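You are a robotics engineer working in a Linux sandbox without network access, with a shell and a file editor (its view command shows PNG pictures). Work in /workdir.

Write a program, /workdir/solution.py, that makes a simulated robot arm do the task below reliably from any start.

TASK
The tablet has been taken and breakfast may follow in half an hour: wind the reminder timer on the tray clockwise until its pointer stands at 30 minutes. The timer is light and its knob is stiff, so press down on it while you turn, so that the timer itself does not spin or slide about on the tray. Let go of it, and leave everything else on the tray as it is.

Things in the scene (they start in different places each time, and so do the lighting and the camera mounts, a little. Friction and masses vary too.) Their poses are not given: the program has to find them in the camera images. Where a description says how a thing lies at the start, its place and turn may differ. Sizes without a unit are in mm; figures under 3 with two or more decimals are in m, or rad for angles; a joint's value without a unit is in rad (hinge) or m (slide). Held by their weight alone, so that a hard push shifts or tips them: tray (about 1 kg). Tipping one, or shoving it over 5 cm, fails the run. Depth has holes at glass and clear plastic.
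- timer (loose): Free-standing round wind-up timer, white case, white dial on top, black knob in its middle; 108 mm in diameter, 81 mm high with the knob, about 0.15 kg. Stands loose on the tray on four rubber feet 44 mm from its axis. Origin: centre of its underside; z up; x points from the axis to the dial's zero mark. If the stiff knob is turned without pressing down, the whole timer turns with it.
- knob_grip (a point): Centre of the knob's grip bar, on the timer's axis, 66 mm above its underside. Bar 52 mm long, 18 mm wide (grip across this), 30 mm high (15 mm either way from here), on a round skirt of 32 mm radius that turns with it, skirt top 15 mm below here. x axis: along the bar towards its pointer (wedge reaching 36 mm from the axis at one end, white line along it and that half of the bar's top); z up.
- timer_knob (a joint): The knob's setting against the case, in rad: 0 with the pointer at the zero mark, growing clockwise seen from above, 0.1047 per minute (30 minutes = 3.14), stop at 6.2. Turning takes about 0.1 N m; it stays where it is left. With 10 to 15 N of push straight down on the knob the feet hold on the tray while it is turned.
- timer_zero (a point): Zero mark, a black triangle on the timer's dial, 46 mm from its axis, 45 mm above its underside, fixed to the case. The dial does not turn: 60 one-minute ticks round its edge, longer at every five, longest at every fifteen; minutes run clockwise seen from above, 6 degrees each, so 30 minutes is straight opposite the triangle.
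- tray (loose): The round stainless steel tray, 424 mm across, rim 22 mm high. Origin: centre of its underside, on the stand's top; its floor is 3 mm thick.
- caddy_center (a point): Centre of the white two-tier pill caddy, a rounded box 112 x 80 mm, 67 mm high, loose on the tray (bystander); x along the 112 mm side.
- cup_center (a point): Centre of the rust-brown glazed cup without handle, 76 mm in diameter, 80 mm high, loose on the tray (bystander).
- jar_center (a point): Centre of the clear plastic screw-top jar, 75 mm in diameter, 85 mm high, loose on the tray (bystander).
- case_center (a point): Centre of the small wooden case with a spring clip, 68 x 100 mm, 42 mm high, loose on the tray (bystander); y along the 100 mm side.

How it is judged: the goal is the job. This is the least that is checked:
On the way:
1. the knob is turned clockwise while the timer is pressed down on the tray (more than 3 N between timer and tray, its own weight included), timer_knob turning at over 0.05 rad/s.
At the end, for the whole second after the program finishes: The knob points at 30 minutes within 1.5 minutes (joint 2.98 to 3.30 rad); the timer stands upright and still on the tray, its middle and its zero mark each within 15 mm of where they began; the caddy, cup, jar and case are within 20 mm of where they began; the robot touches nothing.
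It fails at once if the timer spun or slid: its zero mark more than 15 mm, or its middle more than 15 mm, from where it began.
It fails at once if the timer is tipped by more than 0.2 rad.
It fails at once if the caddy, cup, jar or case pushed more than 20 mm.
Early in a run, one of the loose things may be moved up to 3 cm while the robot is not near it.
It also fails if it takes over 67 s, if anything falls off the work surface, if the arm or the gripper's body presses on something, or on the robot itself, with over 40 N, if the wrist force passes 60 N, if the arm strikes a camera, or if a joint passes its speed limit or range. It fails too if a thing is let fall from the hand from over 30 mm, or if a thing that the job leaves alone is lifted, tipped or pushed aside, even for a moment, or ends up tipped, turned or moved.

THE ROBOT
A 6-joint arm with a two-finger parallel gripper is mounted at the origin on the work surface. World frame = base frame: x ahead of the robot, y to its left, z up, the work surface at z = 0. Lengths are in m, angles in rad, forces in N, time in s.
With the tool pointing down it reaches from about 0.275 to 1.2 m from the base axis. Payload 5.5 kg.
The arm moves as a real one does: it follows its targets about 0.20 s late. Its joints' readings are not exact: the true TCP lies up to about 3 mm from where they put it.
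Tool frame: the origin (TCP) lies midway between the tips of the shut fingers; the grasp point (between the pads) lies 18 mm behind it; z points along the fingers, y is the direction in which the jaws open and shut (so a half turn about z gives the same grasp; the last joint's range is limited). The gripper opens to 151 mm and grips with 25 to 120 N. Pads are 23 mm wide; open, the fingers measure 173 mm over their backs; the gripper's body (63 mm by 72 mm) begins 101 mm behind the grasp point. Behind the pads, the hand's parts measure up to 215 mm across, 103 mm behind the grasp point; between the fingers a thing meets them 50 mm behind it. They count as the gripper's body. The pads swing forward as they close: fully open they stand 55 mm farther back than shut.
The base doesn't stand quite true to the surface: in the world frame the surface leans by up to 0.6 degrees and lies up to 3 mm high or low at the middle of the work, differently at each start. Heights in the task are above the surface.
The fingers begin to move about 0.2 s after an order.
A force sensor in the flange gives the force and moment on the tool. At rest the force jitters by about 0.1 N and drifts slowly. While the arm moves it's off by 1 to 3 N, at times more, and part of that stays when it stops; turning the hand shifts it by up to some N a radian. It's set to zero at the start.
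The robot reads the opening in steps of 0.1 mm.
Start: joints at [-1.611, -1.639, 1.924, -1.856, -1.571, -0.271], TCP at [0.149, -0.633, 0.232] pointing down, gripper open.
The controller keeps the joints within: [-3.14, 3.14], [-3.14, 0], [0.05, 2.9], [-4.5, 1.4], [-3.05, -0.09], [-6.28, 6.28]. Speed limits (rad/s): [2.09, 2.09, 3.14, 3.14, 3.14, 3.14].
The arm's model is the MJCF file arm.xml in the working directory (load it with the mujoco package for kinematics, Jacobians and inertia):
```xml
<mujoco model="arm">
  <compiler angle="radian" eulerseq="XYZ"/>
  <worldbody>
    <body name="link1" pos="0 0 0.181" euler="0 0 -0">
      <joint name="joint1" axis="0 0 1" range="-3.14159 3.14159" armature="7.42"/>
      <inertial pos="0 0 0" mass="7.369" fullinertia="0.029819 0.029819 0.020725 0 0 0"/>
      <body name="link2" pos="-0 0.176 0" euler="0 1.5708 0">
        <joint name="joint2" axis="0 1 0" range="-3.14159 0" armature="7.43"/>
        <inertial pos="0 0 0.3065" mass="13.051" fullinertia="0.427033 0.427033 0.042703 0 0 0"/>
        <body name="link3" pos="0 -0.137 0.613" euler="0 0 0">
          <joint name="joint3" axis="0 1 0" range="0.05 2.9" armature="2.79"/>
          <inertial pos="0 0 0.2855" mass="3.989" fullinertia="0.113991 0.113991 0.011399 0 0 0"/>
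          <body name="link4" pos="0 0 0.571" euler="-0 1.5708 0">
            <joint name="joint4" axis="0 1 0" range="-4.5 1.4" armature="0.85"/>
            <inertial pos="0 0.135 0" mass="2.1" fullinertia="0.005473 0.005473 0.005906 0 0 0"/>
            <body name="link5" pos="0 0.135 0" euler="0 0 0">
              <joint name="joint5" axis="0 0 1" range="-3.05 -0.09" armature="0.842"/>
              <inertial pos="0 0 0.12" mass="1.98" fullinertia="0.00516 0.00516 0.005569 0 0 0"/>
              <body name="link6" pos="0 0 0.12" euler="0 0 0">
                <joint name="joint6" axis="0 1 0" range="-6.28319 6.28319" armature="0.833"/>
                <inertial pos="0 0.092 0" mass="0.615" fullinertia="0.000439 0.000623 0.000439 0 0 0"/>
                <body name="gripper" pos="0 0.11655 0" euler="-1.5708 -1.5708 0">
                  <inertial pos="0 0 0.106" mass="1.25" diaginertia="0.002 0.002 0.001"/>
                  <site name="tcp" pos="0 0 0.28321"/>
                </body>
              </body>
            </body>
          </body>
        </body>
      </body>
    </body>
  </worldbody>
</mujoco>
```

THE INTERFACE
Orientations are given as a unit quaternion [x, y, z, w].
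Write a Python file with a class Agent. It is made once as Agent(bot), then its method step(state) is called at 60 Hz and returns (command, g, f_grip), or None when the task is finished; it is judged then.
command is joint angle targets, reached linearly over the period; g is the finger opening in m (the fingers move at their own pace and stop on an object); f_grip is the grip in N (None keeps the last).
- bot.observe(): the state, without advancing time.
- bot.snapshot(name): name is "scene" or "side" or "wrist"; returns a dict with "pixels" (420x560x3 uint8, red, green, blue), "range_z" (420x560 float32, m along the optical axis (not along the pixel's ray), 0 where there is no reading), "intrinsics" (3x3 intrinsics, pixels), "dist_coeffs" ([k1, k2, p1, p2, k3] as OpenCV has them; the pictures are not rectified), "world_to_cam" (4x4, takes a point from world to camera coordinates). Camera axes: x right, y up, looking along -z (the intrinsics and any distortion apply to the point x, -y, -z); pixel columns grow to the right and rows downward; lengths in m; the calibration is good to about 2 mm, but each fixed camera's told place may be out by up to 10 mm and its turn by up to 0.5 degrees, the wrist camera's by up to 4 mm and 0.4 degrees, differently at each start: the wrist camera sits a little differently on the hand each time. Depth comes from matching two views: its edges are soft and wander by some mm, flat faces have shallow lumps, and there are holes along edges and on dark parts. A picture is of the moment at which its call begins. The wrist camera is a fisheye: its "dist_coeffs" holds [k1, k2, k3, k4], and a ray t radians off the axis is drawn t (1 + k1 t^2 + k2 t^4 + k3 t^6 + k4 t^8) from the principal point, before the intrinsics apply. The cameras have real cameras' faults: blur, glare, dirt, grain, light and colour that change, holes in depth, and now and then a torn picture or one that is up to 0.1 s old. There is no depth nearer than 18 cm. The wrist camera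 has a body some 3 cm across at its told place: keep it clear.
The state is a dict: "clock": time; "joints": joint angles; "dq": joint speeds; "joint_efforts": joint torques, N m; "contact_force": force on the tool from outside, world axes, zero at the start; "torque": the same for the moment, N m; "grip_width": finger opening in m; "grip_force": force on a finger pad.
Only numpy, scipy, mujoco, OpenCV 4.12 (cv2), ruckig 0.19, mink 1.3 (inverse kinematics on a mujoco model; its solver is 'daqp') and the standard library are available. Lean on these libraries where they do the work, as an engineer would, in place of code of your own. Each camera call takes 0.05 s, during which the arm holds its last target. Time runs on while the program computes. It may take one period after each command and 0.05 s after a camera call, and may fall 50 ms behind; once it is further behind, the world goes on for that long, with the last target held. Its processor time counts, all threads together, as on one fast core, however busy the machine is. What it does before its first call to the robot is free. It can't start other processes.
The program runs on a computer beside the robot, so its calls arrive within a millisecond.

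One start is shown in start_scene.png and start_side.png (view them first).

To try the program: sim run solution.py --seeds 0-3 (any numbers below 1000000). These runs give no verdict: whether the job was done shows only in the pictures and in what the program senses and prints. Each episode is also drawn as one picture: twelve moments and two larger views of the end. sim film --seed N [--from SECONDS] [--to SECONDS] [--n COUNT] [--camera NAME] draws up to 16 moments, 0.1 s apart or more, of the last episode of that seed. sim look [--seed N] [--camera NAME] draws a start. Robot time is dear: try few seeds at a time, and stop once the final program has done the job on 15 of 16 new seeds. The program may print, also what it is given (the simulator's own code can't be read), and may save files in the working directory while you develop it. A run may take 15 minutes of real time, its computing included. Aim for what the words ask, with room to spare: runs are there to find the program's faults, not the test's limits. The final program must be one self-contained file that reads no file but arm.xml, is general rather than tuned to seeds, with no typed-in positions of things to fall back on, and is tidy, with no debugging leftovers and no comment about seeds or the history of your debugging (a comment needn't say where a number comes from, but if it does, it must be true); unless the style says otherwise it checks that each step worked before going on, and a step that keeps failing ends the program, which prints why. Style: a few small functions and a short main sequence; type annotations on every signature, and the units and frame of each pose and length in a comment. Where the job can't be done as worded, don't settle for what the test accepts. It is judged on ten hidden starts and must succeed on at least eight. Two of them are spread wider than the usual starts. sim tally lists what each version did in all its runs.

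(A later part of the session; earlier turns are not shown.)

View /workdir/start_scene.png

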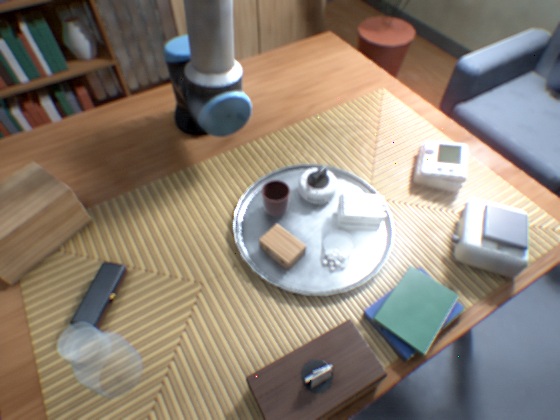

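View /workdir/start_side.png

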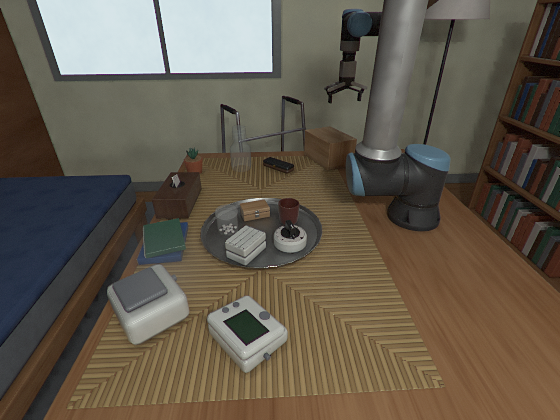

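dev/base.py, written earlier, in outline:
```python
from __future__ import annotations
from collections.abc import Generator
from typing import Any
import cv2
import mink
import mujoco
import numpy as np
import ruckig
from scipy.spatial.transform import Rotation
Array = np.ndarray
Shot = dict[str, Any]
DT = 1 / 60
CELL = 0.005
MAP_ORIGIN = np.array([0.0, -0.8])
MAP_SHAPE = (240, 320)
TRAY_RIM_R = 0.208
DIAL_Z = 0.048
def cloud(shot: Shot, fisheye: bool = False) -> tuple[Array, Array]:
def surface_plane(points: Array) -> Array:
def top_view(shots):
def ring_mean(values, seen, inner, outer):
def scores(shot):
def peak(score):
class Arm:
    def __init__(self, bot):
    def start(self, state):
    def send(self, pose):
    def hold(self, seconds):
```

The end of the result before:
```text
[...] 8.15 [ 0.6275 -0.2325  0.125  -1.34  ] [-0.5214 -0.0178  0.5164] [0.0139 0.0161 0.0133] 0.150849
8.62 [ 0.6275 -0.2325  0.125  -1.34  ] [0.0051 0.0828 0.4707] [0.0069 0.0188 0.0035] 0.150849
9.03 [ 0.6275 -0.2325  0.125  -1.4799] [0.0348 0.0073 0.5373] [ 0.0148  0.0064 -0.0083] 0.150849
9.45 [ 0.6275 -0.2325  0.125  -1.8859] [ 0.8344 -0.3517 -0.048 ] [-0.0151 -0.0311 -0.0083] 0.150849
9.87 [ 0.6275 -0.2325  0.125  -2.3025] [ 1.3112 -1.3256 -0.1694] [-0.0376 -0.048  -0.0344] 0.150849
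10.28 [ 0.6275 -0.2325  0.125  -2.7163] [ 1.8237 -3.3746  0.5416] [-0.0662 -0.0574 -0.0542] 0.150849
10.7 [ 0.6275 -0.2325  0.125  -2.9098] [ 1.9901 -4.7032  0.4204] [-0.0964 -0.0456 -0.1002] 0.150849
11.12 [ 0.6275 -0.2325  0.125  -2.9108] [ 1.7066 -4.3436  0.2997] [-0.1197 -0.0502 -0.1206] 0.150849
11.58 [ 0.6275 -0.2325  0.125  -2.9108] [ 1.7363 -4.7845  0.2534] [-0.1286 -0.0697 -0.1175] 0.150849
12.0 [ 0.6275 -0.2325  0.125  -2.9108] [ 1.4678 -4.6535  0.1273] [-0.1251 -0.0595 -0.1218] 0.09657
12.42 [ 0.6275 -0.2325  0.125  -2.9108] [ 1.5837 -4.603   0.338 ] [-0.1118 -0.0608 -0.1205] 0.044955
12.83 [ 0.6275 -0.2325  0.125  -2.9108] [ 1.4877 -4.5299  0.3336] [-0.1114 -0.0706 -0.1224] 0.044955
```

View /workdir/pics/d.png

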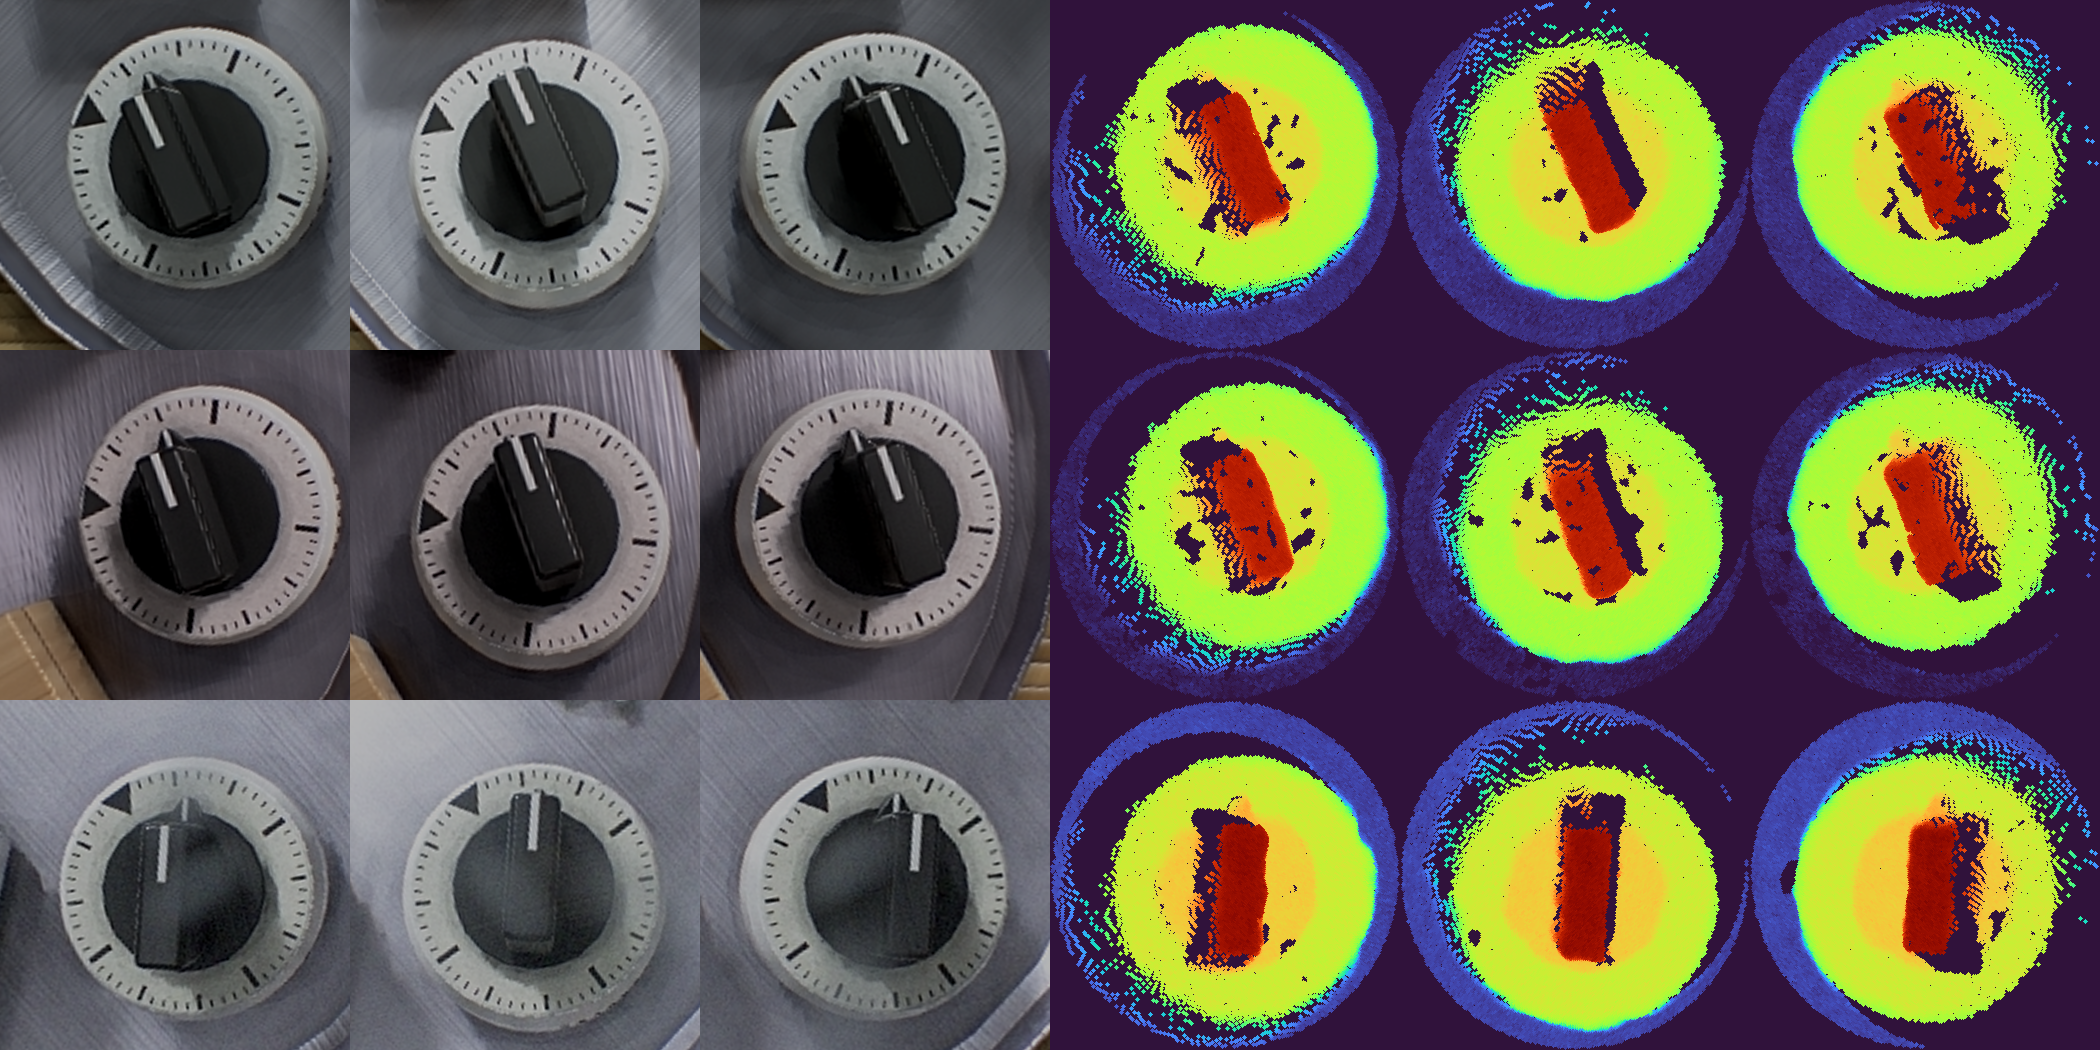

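```bash
cd /workdir; cat > dev/v5.py <<'E'
import sys; sys.path.insert(0,'dev')
from base import *
import pickle,glob,time
np.set_printoptions(precision=4,suppress=True,linewidth=150)
def sample(shot,xy,z):
    W=shot['world_to_cam']; pts=np.c_[xy.real.ravel(),xy.imag.ravel(),np.full(xy.size,z)]
    loc=(pts@W[:3,:3].T+W[:3,3])*[1,-1,-1]
    uv=cv2.fisheye.distortPoints((loc[:,:2]/loc[:,2:])[:,None],shot['intrinsics'],np.asarray(shot['dist_coeffs'],float)).reshape(-1,xy.shape[-1],2).astype(np.float32)
    return cv2.remap(shot['pixels'].mean(axis=2,dtype=np.float32),uv,None,cv2.INTER_LINEAR).reshape(xy.shape)
A=np.arange(360)*np.pi/180; R=np.arange(.042,.0505,.001)
def model():
    a=(np.arange(3600)*np.pi/1800)[None]; r=R[:,None]
    def arc(n): return np.abs((a+np.pi/n)%(2*np.pi/n)-np.pi/n)*r
    ink=(arc(60)<.0004)&(r>.0468)|(arc(12)<.0007)&(r>.0445)|(arc(4)<.0012)|(arc(1)<(r-.0405)*.6)
    from scipy.ndimage import gaussian_filter1d
    return -gaussian_filter1d(ink.astype(float),6,mode='wrap')[:,::10]
def spec(x):
    s=np.fft.rfft(x); s[...,:4]=0
    return s/np.sqrt((np.fft.irfft(s)**2).sum(axis=(-1,-2),keepdims=True))
M=spec(model())
def fit(s,c,z):
    for step,n in((.0015,7),(.0003,4)):
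        g=np.arange(-n,n+1)*step; C=(c+g[:,None]+1j*g).ravel()
        rings=sample(s,C[:,None,None]+R[:,None]*np.exp(1j*A),z)
        sc=np.fft.irfft((spec(rings)*M.conj()).sum(1))
        i,j=np.unravel_index(sc.argmax(),sc.shape); c=C[i]
    return c,A[j],sc[i,j]
if __name__=='__main__':
  ims=[];tops=[]
  for f in sorted(glob.glob('data/p1_*')):
    D=pickle.load(open(f,'rb')); cs=[];ys=[]
    for s,pose,st in D['shots'][:3]:
        t=time.time()
        P,_=cloud(s,True); r=np.linalg.norm(P[:,:2]-D['p'],axis=1); z=np.median(P[(r>.038)&(r<.048),2])
        c,a,q=fit(s,complex(*D['p']),z)
        line=lambda off: sample(s,c+(np.arange(.008,.0231,.001)[:,None]+1j*off)*np.exp(1j*A),z+.036)
        rid=(line(0)-np.maximum(line(.004),line(-.004))).mean(0); k=rid.argmax()
        w=np.clip(rid-rid.max()/2,0,None); pa=np.angle((w*np.exp(1j*A)).sum())
        print(np.round(c*1000,1),np.degrees(a),q.round(3),np.degrees(pa).round(1),rid.max().round(),np.roll(rid,-k)[30:-30].max().round(),round(time.time()-t,2))
        cs.append(c);ys.append(pose[3])
        g=np.linspace(-.06,.06,600); G=g[None]-1j*g[:,None]
        ims.append(sample(s,c+G*np.exp(1j*a),z)); tops.append(sample(s,c+G*np.exp(1j*pa),z+.036))
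    B=np.c_[np.ones(3),np.exp(1j*np.array(ys))]; x=np.linalg.lstsq(B,np.array(cs),rcond=None)[0]; print(x*1000,abs(B@x-cs)*1000)
  cv2.imwrite('pics/d.png',np.hstack([np.mean(ims,0),np.mean(tops,0)])*1.5)
E
python dev/v5.py
```

View /workdir/pics/d.png

```text
(484.4-115.9j) 156.99999999999997 0.528 114.0 126.0 2.0 1.9
(483.2-118.9j) 156.99999999999997 0.554 113.5 119.0 1.0 0.18
(480.5-118j) 156.99999999999997 0.527 112.9 131.0 0.0 0.52
[482.375 -116.95j     2.1213  +0.5031j] [0.1061 0.15   0.1061]
(588.3+160.8j) 173.0 0.507 110.6 138.0 2.0 0.21
(583.5+156j) 173.0 0.531 109.9 131.0 8.0 0.35
(578.7+160.5j) 173.0 0.528 110.3 126.0 -1.0 0.26
[583.4625+160.6875j   4.6619  -0.9801j] [0.075  0.1061 0.075 ]
(633.2-238.5j) 126.0 0.553 87.3 106.0 3.0 0.16
(631.4-239.7j) 126.0 0.55 86.9 106.0 0.0 0.22
(630.5-237.9j) 126.0 0.545 86.9 120.0 1.0 0.16
[631.8125-238.2375j   1.2735  -0.6459j] [0.075  0.1061 0.075 ]
[ WARN:0@5.985] global loadsave.cpp:1063 imwrite_ Unsupported depth image for selected encoder is fallbacked to CV_8U.
```

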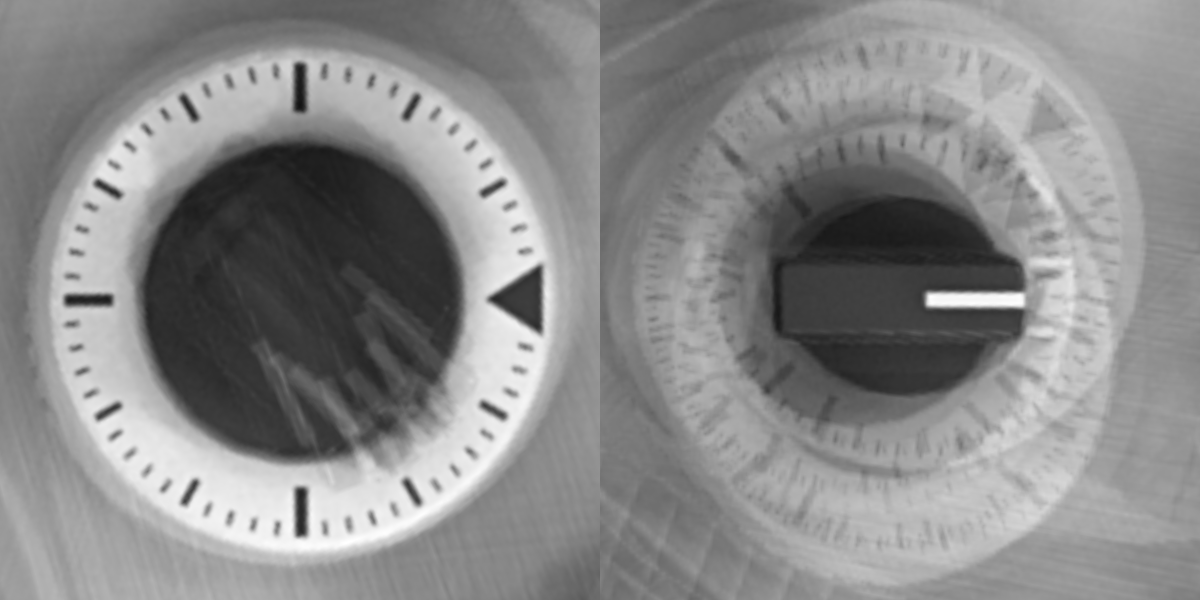

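```bash
cd /workdir; cat > solution.py <<'E'
"""Wind the timer on the tray to 30 minutes, pressing down on it while turning.

The fixed cameras find the timer, the wrist camera reads its dial, and the hand grips the
knob's bar from above and turns it about the last joint under force control.

Lengths are in m, angles in rad, forces in N, times in s. Places are in the world frame; a
horizontal place is the complex number x + iy. Headings are counter-clockwise from world x.
"""
from __future__ import annotations

from collections.abc import Generator, Iterator
from dataclasses import dataclass, replace
from typing import Any, TypeVar

import cv2
import mink
import mujoco
import numpy as np
import ruckig
from scipy.ndimage import gaussian_filter1d

T = TypeVar("T")
Array = np.ndarray
Shot = dict[str, Any]
Command = tuple[Array, float, float]  # joint targets (rad), finger gap (m), grip (N)
Steps = Generator[Command, None, T]  # yields one command a period, then returns a T

PERIOD = 1 / 60  # s
SETTLE = 0.5  # s for the arm to catch up with its target

# The timer.
DIAL_HEIGHT = 0.048  # m above the work surface, standing on the tray
BAR_TOP = 0.036  # m above the dial
BAR_WIDTH = 0.018  # m
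MINUTE = np.pi / 30  # rad of knob
GOAL = 30 * MINUTE
GOAL_TOLERANCE = 0.6 * MINUTE

# The hand.
TRAVEL_Z = 0.30  # m, world height of the TCP when crossing the table
VIEW_Z = 0.125  # m, world height of the TCP when reading the dial
GRIP_HEIGHT = 0.013  # m, TCP above the dial: the fingertips stay clear of the knob's skirt
WIDE_GAP = 0.151  # m, fingers out of the wrist camera's view
NARROW_GAP = 0.045  # m, fingers astride the bar and within the timer's outline
GRIP_FORCE = 50.0  # N
PRESS_FORCE = 12.5  # N, downward
PRESS_GAIN = 1e-4  # m/s of descent per N of missing push

# The map of the work surface seen from above; its rows run along world x.
CELL = 0.005  # m
MAP_X, MAP_Y = np.mgrid[0.1:1.0:CELL, -0.7:0.7:CELL]  # m, world
MAP_PLACES = MAP_X + 1j * MAP_Y

# The polar grid on which the dial is read, about the timer's axis.
HEADINGS = np.radians(np.arange(360))
SCALE_RADII = np.arange(0.040, 0.0485, 0.001)[:, None]  # m, across the ticks and the zero mark
LINE_RADII = np.arange(0.008, 0.0235, 0.001)[:, None]  # m, along the bar's white line


class Failure(Exception):
    """A step did not work; the message says why."""


@dataclass(frozen=True)
class Pose:
    """The TCP with the tool pointing down."""

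    place: complex  # m, world
    z: float  # m, world
    yaw: float  # rad, heading of the tool's x axis, not wrapped


@dataclass(frozen=True)
class Timer:
    """The timer as seen by the wrist camera."""

    place: complex  # m, world, its axis
    z: float  # m, world, its dial
    zero: float  # rad, heading of the zero mark
    pointer: float  # rad, heading of the pointer

    @property
    def setting(self) -> float:
        """The pointer's clockwise angle from the zero mark (rad); just short of zero is negative."""
        return (self.zero - self.pointer + 2 * MINUTE) % (2 * np.pi) - 2 * MINUTE


# ---------------------------------------------------------------- Finding the timer


def point_cloud(shot: Shot, fisheye: bool) -> tuple[Array, Array]:
    """The points with a depth reading (m, world) and how white each is (0 to 255)."""
    rows, cols = np.nonzero(shot["range_z"] > 0)
    lens = cv2.fisheye if fisheye else cv2
    pixels = np.c_[cols, rows].astype(float)[:, None]
    rays = lens.undistortPoints(pixels, shot["intrinsics"], np.asarray(shot["dist_coeffs"], float))[:, 0]
    in_camera = np.c_[rays[:, 0], -rays[:, 1], -np.ones(len(rays))] * shot["range_z"][rows, cols, None]
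    to_world = np.linalg.inv(shot["world_to_cam"])
    return in_camera @ to_world[:3, :3].T + to_world[:3, 3], shot["pixels"][rows, cols].min(axis=1)


def above_surface(points: Array) -> Array:
    """The height (m) of each point (m, world) over a plane fitted to the work surface."""
    design, z = np.c_[points[:, :2], np.ones(len(points))], points[:, 2]
    height = z - np.median(z)
    for band in (0.015, 0.008, 0.004):  # m
        flat = np.flatnonzero(np.abs(height) < band)[::10]
        height = z - design @ np.linalg.lstsq(design[flat], z[flat], rcond=None)[0]
    return height


def ring_mean(values: Array, seen: Array, inner: float, outer: float) -> Array:
    """For each map cell, the mean over the seen cells between two radii (m) from it."""
    n = int(outer / CELL) + 1
    radius = CELL * np.hypot(*np.mgrid[-n:n + 1, -n:n + 1])
    ring = ((radius >= inner) & (radius <= outer)).astype(float)
    total, count = (cv2.filter2D(np.where(seen, v, 0.0), -1, ring) for v in (values, 1.0))
    return total / np.maximum(count, 0.3 * ring.sum())


def timer_likeness(points: Array, whiteness: Array) -> Array:
    """For each map cell, 0 to 1: is it a dark knob amid a free-standing white dial?"""
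    cells = np.rint((points[:, :2] - [MAP_X[0, 0], MAP_Y[0, 0]]) / CELL).astype(int)
    keep = np.all((cells >= 0) & (cells < MAP_X.shape), axis=1) & (np.abs(points[:, 2] - 0.05) < 0.09)
    if keep.sum() < 1000:
        return np.zeros(MAP_X.shape)
    heights = above_surface(points[keep])
    order = np.argsort(heights)
    index = tuple(cells[keep][order].T)
    height, white = np.full((2, *MAP_X.shape), np.nan)
    height[index], white[index] = heights[order], whiteness[keep][order]
    seen = np.isfinite(height)
    dial = ring_mean(np.abs(height - DIAL_HEIGHT) < 0.013, seen, 0.036, 0.048)
    knob = ring_mean(height > DIAL_HEIGHT - 0.005, seen, 0.0, 0.026)
    free = ring_mean(height < 0.03, seen, 0.064, 0.076)
    light, dark = ring_mean(white, seen, 0.038, 0.052), ring_mean(white, seen, 0.0, 0.026)
    return dial * knob * free * np.clip((light - dark) / (light + 10), 0, 1)


def likely_places(bot: Any) -> Iterator[complex]:
    """Where the fixed cameras see something like the timer (m, world), the best first."""
    shots = [bot.snapshot(name) for name in ("scene", "side")]
    likeness = np.mean([timer_likeness(*point_cloud(shot, False)) for shot in shots], axis=0)
    likeness[np.abs(MAP_PLACES - 0) < 0.28] = 0
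    for _ in range(3):
        if likeness.max() < 0.08:
            return
        place = MAP_PLACES.flat[likeness.argmax()]
        likeness[np.abs(MAP_PLACES - place) < 0.06] = 0
        yield place


# ---------------------------------------------------------------- Reading the dial


def brightness(shot: Shot, places: Array, z: float) -> Array:
    """The wrist picture's grey level at places (m, world) on the level plane at z (m, world)."""
    points = np.c_[places.real.ravel(), places.imag.ravel(), np.full(places.size, z)]
    local = (points @ shot["world_to_cam"][:3, :3].T + shot["world_to_cam"][:3, 3]) * [1, -1, -1]
    rays = (local[:, :2] / local[:, 2:])[:, None]
    pixels = cv2.fisheye.distortPoints(rays, shot["intrinsics"], np.asarray(shot["dist_coeffs"], float))
    pixels = pixels.reshape(-1, places.shape[-1], 2).astype(np.float32)
    grey = shot["pixels"].mean(axis=2, dtype=np.float32)
    return cv2.remap(grey, pixels, None, cv2.INTER_LINEAR).reshape(places.shape)


def scale_pattern() -> Array:
    """The dial's print on the polar grid, zero mark at heading 0; ink is negative."""
    angle, radius = np.radians(np.arange(0, 360, 0.1)), SCALE_RADII
    ink = np.minimum(angle, 2 * np.pi - angle) * radius < 0.64 * (radius - 0.0375)
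    # Ticks: how many there are, their width (m) and the radius at which they begin (m).
    for count, width, inner in ((60, 0.0009, 0.0443), (12, 0.0018, 0.0415), (4, 0.0026, 0.0375)):
        aside = np.abs((angle + np.pi / count) % (2 * np.pi / count) - np.pi / count) * radius
        ink |= (aside < width / 2) & (radius > inner) & (radius < 0.0473)
    return -gaussian_filter1d(ink.astype(float), 6, mode="wrap")[:, ::10]


def ring_spectrum(rings: Array) -> Array:
    """The spectrum round the polar grid, less slow changes of light, scaled to unit energy."""
    spectrum = np.fft.rfft(rings)
    spectrum[..., :4] = 0
    return spectrum / np.sqrt(np.sum(np.fft.irfft(spectrum) ** 2, axis=(-2, -1), keepdims=True) + 1e-9)


def fit_scale(shot: Shot, place: complex, z: float) -> tuple[complex, float, float]:
    """The dial's centre (m, world) near place, the zero mark's heading and their match, up to 1."""
    pattern = ring_spectrum(scale_pattern()).conj()
    for step, count in ((0.0015, 6), (0.0003, 4)):  # m, steps either way
        offsets = step * np.arange(-count, count + 1)
        centres = (place + offsets[:, None] + 1j * offsets).ravel()
        rings = brightness(shot, centres[:, None, None] + SCALE_RADII * np.exp(1j * HEADINGS), z)
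        match = np.fft.irfft((ring_spectrum(rings) * pattern).sum(axis=1))
        best, heading = np.unravel_index(match.argmax(), match.shape)
        place = centres[best]
    return place, HEADINGS[heading], match.max()


def fit_pointer(shot: Shot, place: complex, z: float) -> float | None:
    """The heading of the white line on the bar's top at z (m, world), if there is just one."""
    line, left, right = (brightness(shot, place + (LINE_RADII + 1j * aside) * np.exp(1j * HEADINGS), z)
                         for aside in (0.0, 0.004, -0.004))
    ridge = (line - np.maximum(left, right)).mean(axis=0)
    if ridge.max() < 15:
        return None
    direction = np.average(np.exp(1j * HEADINGS), weights=np.clip(ridge - ridge.max() / 2, 0, None))
    return float(np.angle(direction)) if abs(direction) > 0.98 else None


def read_timer(shot: Shot, near: complex) -> Timer | None:
    """The timer within 7 cm of a place (m, world) in a wrist picture, if it shows clearly."""
    points, whiteness = point_cloud(shot, True)
    likeness = timer_likeness(points, whiteness) * (np.abs(MAP_PLACES - near) < 0.07)
    if likeness.max() < 0.05:
        return None
    rough = np.average(MAP_PLACES, weights=likeness > 0.8 * likeness.max())
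    radius = np.abs(points[:, 0] + 1j * points[:, 1] - rough)
    z = float(np.median(points[(radius > 0.036) & (radius < 0.046), 2]))
    place, zero, match = fit_scale(shot, rough, z)
    pointer = fit_pointer(shot, place, z + BAR_TOP)
    if match < 0.6 or pointer is None:
        return None
    return Timer(place, z, zero, pointer)


def merge_views(views: list[Timer], yaws: Array) -> Timer | None:
    """One estimate from views at several yaws of the hand, or None if they disagree.

    The error in the camera's mounting turns with the hand, so it can be fitted and left out.
    """
    places = np.array([view.place for view in views])
    design = np.c_[np.ones(len(yaws)), np.exp(1j * yaws)]
    fit = np.linalg.lstsq(design, places, rcond=None)[0]
    headings = np.exp(1j * np.array([(view.zero, view.pointer) for view in views]))
    mean = headings.mean(axis=0)
    if np.abs(design @ fit - places).max() > 0.0008 or np.abs(np.angle(headings / mean)).max() > 0.06:
        return None
    return Timer(fit[0], float(np.mean([view.z for view in views])), *np.angle(mean))


# ---------------------------------------------------------------- Moving the arm


def cylindrical(pose: Pose) -> list[float]:
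    """A pose as reach (m), bearing (rad), height (m) and yaw (rad) about the base axis."""
    return [abs(pose.place), float(np.angle(pose.place)), pose.z, pose.yaw]


def smooth_path(start: Pose, goal: Pose, speed: float, spin: float) -> Iterator[Pose]:
    """A pose for each period, swinging round the base at about speed (m/s) and spin (rad/s)."""
    limits = np.array([speed, speed / 0.4, speed, spin])
    request = ruckig.InputParameter(4)
    request.current_position, request.target_position = cylindrical(start), cylindrical(goal)
    request.max_velocity, request.max_acceleration, request.max_jerk = limits, 2.5 * limits, 12 * limits
    path = ruckig.Trajectory(4)
    ruckig.Ruckig(4).calculate(request, path)
    for time in np.arange(PERIOD, path.duration + PERIOD, PERIOD):
        reach, bearing, z, yaw = path.at_time(min(time, path.duration))[0]
        yield Pose(reach * np.exp(1j * bearing), z, yaw)


class Arm:
    """Turns poses into joint commands and keeps the latest readings."""

    def __init__(self, state: dict[str, Any]) -> None:
        self.config = mink.Configuration(mujoco.MjModel.from_xml_path("arm.xml"), state["joints"])
        self.task = mink.FrameTask("tcp", "site", position_cost=1.0, orientation_cost=1.0)
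        tcp = self.config.get_transform_frame_to_world("tcp", "site").as_matrix()
        self.pose = Pose(complex(*tcp[:2, 3]), tcp[2, 3], np.arctan2(tcp[1, 0], tcp[0, 0]))
        self.gap = WIDE_GAP  # m, as ordered
        self.state = state
        self.force = np.zeros(3)  # N, world, smoothed
        self.tare = np.zeros(3)  # N, world

    @property
    def push(self) -> float:
        """How hard the hand pushes down (N)."""
        return float(self.force[2] - self.tare[2])

    def sense(self, state: dict[str, Any]) -> None:
        self.state = state
        self.force = self.force + 0.2 * (state["contact_force"] - self.force)

    def command(self, pose: Pose) -> Command:
        self.pose = pose
        rotation = mink.SO3.from_z_radians(pose.yaw) @ mink.SO3.from_x_radians(np.pi)
        position = np.array([pose.place.real, pose.place.imag, pose.z])
        self.task.set_target(mink.SE3.from_rotation_and_translation(rotation, position))
        for _ in range(2):
            velocity = mink.solve_ik(self.config, [self.task], PERIOD, "daqp", damping=1e-9)
            self.config.integrate_inplace(velocity, PERIOD)
        return self.config.q, self.gap, GRIP_FORCE

    def wait(self, seconds: float) -> Steps[None]:
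        for _ in range(round(seconds / PERIOD)):
            yield self.command(self.pose)

    def move(self, goal: Pose, speed: float = 0.3, spin: float = 1.6) -> Steps[None]:
        for pose in smooth_path(self.pose, goal, speed, spin):
            yield self.command(pose)

    def open_to(self, gap: float) -> Steps[None]:
        """Set the fingers to a gap (m) and wait until they are there."""
        self.gap = gap
        for _ in range(round(3.0 / PERIOD)):
            if abs(self.state["grip_width"] - gap) < 0.003:
                return
            yield self.command(self.pose)
        raise Failure(f"the fingers did not reach a gap of {1000 * gap:.0f} mm")


# ---------------------------------------------------------------- The steps of the job


def look(bot: Any, arm: Arm) -> Steps[Timer | None]:
    """Read the timer under the hand, taking further pictures if one is spoilt."""
    yield from arm.open_to(WIDE_GAP)
    yield from arm.wait(SETTLE)
    for _ in range(3):
        timer = read_timer(bot.snapshot("wrist"), arm.pose.place)
        if timer is not None:
            return timer
        yield from arm.wait(0.1)
    return None


def find_timer(bot: Any, arm: Arm) -> Steps[Timer]:
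    """Visit the likely places until the wrist camera sees the timer's dial."""
    for place in likely_places(bot):
        yield from arm.move(replace(arm.pose, z=TRAVEL_Z))
        yield from arm.move(Pose(place, TRAVEL_Z, np.angle(place)))
        yield from arm.move(replace(arm.pose, z=VIEW_Z))
        timer = yield from look(bot, arm)
        if timer is not None:
            return timer
    raise Failure("the timer was not found")


def nearest_yaw(pointer: float, yaw: float) -> float:
    """The yaw nearest to the given one that lays the tool's x axis along the bar."""
    return pointer + np.pi * round((yaw - pointer) / np.pi)


def survey(bot: Any, arm: Arm, timer: Timer) -> Steps[Timer]:
    """Measure the timer closely over a half turn of the hand that ends lined up with the bar."""
    for _ in range(3):
        yaws = nearest_yaw(timer.pointer, np.angle(timer.place)) + np.linspace(0, np.pi, 3)
        views = []
        for yaw in yaws:
            yield from arm.move(Pose(timer.place, VIEW_Z, yaw))
            views.append((yield from look(bot, arm)))
        merged = merge_views(views, yaws) if all(views) else None
        if merged is not None:
            return merged
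        timer = views[-1] or timer
    raise Failure("the views of the timer do not agree")


def grip_knob(arm: Arm, timer: Timer) -> Steps[None]:
    """Come down astride the bar and close the fingers on it."""
    arm.gap = NARROW_GAP
    yield from arm.move(Pose(timer.place, VIEW_Z, nearest_yaw(timer.pointer, arm.pose.yaw)))
    yield from arm.open_to(NARROW_GAP)
    arm.tare = arm.force
    for pose in smooth_path(arm.pose, replace(arm.pose, z=timer.z + GRIP_HEIGHT), 0.04, 1.0):
        if arm.push > 6.0:
            raise Failure("the fingers met something on the way down to the knob")
        yield arm.command(pose)
    yield from arm.wait(SETTLE)
    arm.tare = arm.force
    arm.gap = BAR_WIDTH / 2
    yield from arm.wait(1.0)
    if abs(arm.state["grip_width"] - BAR_WIDTH) > 0.004:
        raise Failure(f"the fingers closed to {1000 * arm.state['grip_width']:.1f} mm, not on the bar")


def pressing(arm: Arm, force: float, yaw: float) -> Command:
    """The command for one period that leads the downward push towards force (N)."""
    if np.linalg.norm(arm.force - arm.tare) > 35.0:
        raise Failure("the force on the knob grew too great")
    return arm.command(Pose(arm.pose.place, arm.pose.z - PRESS_GAIN * (force - arm.push) * PERIOD, yaw))


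def press(arm: Arm, force: float) -> Steps[None]:
    """Bring the downward push on the knob to force (N)."""
    steady = 0.0  # s
    for _ in range(round(6.0 / PERIOD)):
        steady = steady + PERIOD if abs(arm.push - force) < 1.5 else 0.0
        if steady > 0.3:
            return
        yield pressing(arm, force, arm.pose.yaw)
    raise Failure(f"the push did not settle at {force:.0f} N")


def turn(arm: Arm, angle: float) -> Steps[None]:
    """Turn the knob clockwise by angle (rad), keeping it pressed down."""
    for pose in smooth_path(arm.pose, replace(arm.pose, yaw=arm.pose.yaw - angle), 0.1, 0.5):
        if arm.push < 0.5 * PRESS_FORCE:
            raise Failure("the push was lost while turning")
        yield pressing(arm, PRESS_FORCE, pose.yaw)
    yield from press(arm, PRESS_FORCE)


def let_go(arm: Arm) -> Steps[None]:
    """Open the fingers and rise clear of the knob."""
    yield from arm.open_to(NARROW_GAP)
    yield from arm.move(replace(arm.pose, z=VIEW_Z), speed=0.1)


def wind_timer(bot: Any, arm: Arm) -> Steps[None]:
    """The whole job: find the timer, then wind it and read it until it shows the goal."""
    timer = yield from find_timer(bot, arm)
    for _ in range(2):
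        timer = yield from survey(bot, arm, timer)
        print(f"The timer shows {timer.setting / MINUTE:.1f} minutes.")
        try:
            yield from grip_knob(arm, timer)
            yield from press(arm, PRESS_FORCE)
            yield from turn(arm, GOAL - timer.setting)
            yield from press(arm, 3.0)
        except Failure as failure:
            print(f"Letting go: {failure}.")
        yield from let_go(arm)
        timer = yield from look(bot, arm)
        if timer is None:
            raise Failure("the dial could not be read after winding")
        if abs(timer.setting - GOAL) < GOAL_TOLERANCE:
            print(f"Done: the timer shows {timer.setting / MINUTE:.1f} minutes.")
            return
    raise Failure(f"the timer still shows {timer.setting / MINUTE:.1f} minutes")


class Agent:
    """Plays the job out, one command a period."""

    def __init__(self, bot: Any) -> None:
        self.arm = Arm(bot.observe())
        self.job = wind_timer(bot, self.arm)

    def step(self, state: dict[str, Any]) -> Command | None:
        self.arm.sense(state)
        try:
            return next(self.job, None)
        except Failure as failure:
            print(f"Stopped: {failure}.")
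            return None
E
cat > dev/tail.py <<'E'


import pickle as _p
_L=dict(log=[],shots=[],reads=[])
_rt=read_timer
def read_timer(shot,near):
    t=_rt(shot,near); _L['shots'].append((shot,near)); _L['reads'].append(None if t is None else (t.place,t.z,t.zero,t.pointer))
    print('  read', None if t is None else (np.round(t.place*1000,1),round(t.z*1000,1),round(np.degrees(t.zero),1),round(np.degrees(t.pointer),1),round(t.setting/MINUTE,2)))
    return t
_A=Agent
class Agent(_A):
    def step(s,st):
        c=super().step(st); p=s.arm.pose
        _L['log'].append((st,(p.place.real,p.place.imag,p.z,p.yaw),s.arm.gap,s.arm.push,s.arm.tare))
        if c is None:
            n=f'data/r_{int(p.place.real*1000)}_{int(p.place.imag*1000)}.pkl'; _p.dump(_L,open(n,'wb')); print(n)
        return c
E
cat > dev/t1.py <<'E'
import sys; sys.path.insert(0,'.')
import solution as S, pickle,glob,time,numpy as np
fs=S.fit_scale
def f(*a):
    r=fs(*a); print('   match',round(r[2],3),'rough err',round(abs(r[0]-a[1])*1000,1)); return r
S.fit_scale=f
for fn in sorted(glob.glob('data/p1_*')):
    D=pickle.load(open(fn,'rb')); V=[]
    class B:
        def snapshot(s,n): return D['fixed'][n=='side']
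    print(list(S.likely_places(B())))
    for s,pose,st in D['shots'][:3]:
        t=time.time(); V.append(S.read_timer(s,complex(*D['p']))); print(V[-1],time.time()-t)
    print('=>',S.merge_views(V,np.array([p[3] for _,p,_ in D['shots'][:3]])))
a=S.Arm(D['log'][0][0]); t=time.time(); Q=np.array([c[0] for c in a.move(S.Pose(.35+.35j,.3,.78))]); print((time.time()-t)/len(Q),abs(np.diff(Q,axis=0)).max(0)*60,Q[-1])
E
python dev/t1.py
```

```text
[np.complex128(0.48-0.12j), np.complex128(0.58-0.12499999999999989j)]
   match 0.907 rough err 1.6
Timer(place=np.complex128(0.4841714285714286-0.11599999999999996j), z=0.04798272845277485, zero=np.float64(2.7401669256310974), pointer=1.9750913606986) 2.102999448776245
   match 0.895 rough err 0.4
Timer(place=np.complex128(0.4829923076923077-0.1189307692307692j), z=0.04802564563291245, zero=np.float64(2.7401669256310974), pointer=1.9696433405109268) 0.6331560611724854
   match 0.908 rough err 0.4
Timer(place=np.complex128(0.4803-0.11779999999999997j), z=0.048002352199995046, zero=np.float64(2.7401669256310974), pointer=1.966626266820515) 0.3368256092071533
=> Timer(place=np.complex128(0.48219986263736264-0.1169237637362637j), z=0.048003575428560784, zero=np.float64(2.7401669256310974), pointer=np.float64(1.970453653612779))
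[np.complex128(0.58+0.15500000000000003j), np.complex128(0.53+0.2550000000000001j), np.complex128(0.665+0.5j)]
   match 0.876 rough err 1.5
Timer(place=np.complex128(0.5879666666666667+0.16083333333333338j), z=0.04649833053906141, zero=np.float64(3.01941960595019), pointer=1.9160946572256965) 0.7343270778656006
   match 0.896 rough err 1.1
Timer(place=np.complex128(0.5833999999999998+0.15582857142857146j), z=0.04649800017117939, zero=np.float64(3.01941960595019), pointer=1.9103714987109597) 0.8689749240875244
   match 0.91 rough err 2.0
Timer(place=np.complex128(0.5783999999999999+0.1603714285714286j), z=0.04654683805908233, zero=np.float64(3.01941960595019), pointer=1.9091390263724803) 0.4724276065826416
=> Timer(place=np.complex128(0.5831797619047616+0.1606047619047619j), z=0.04651438958977438, zero=np.float64(3.01941960595019), pointer=np.float64(1.9118683912252477))
[np.complex128(0.63-0.22999999999999993j), np.complex128(0.405-0.12j)]
   match 0.89 rough err 0.6
Timer(place=np.complex128(0.6330769230769231-0.23867692307692298j), z=0.050890574476491535, zero=np.float64(2.199114857512855), pointer=1.5145301230100723) 1.4912710189819336
   match 0.907 rough err 2.5
Timer(place=np.complex128(0.6313230769230769-0.23952307692307687j), z=0.050898050948318396, zero=np.float64(2.199114857512855), pointer=1.5114497356179424) 0.7373819351196289
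   match 0.905 rough err 1.2
Timer(place=np.complex128(0.6302285714285714-0.23791428571428563j), z=0.05092136167108069, zero=np.float64(2.199114857512855), pointer=1.504441261080691) 0.4393913745880127
=> Timer(place=np.complex128(0.6316656593406591-0.23824642857142844j), z=0.05090332903196354, zero=np.float64(2.199114857512855), pointer=np.float64(1.5101403786958056))
0.0008370807205421337 [7.27644033e-01 9.72920604e-02 4.78747686e-02 7.38068459e-02
 3.45445978e-07 3.02193581e-01] [ 0.42618909 -1.94716709  2.03718608 -1.66082139 -1.57079288 -0.35380724]
```

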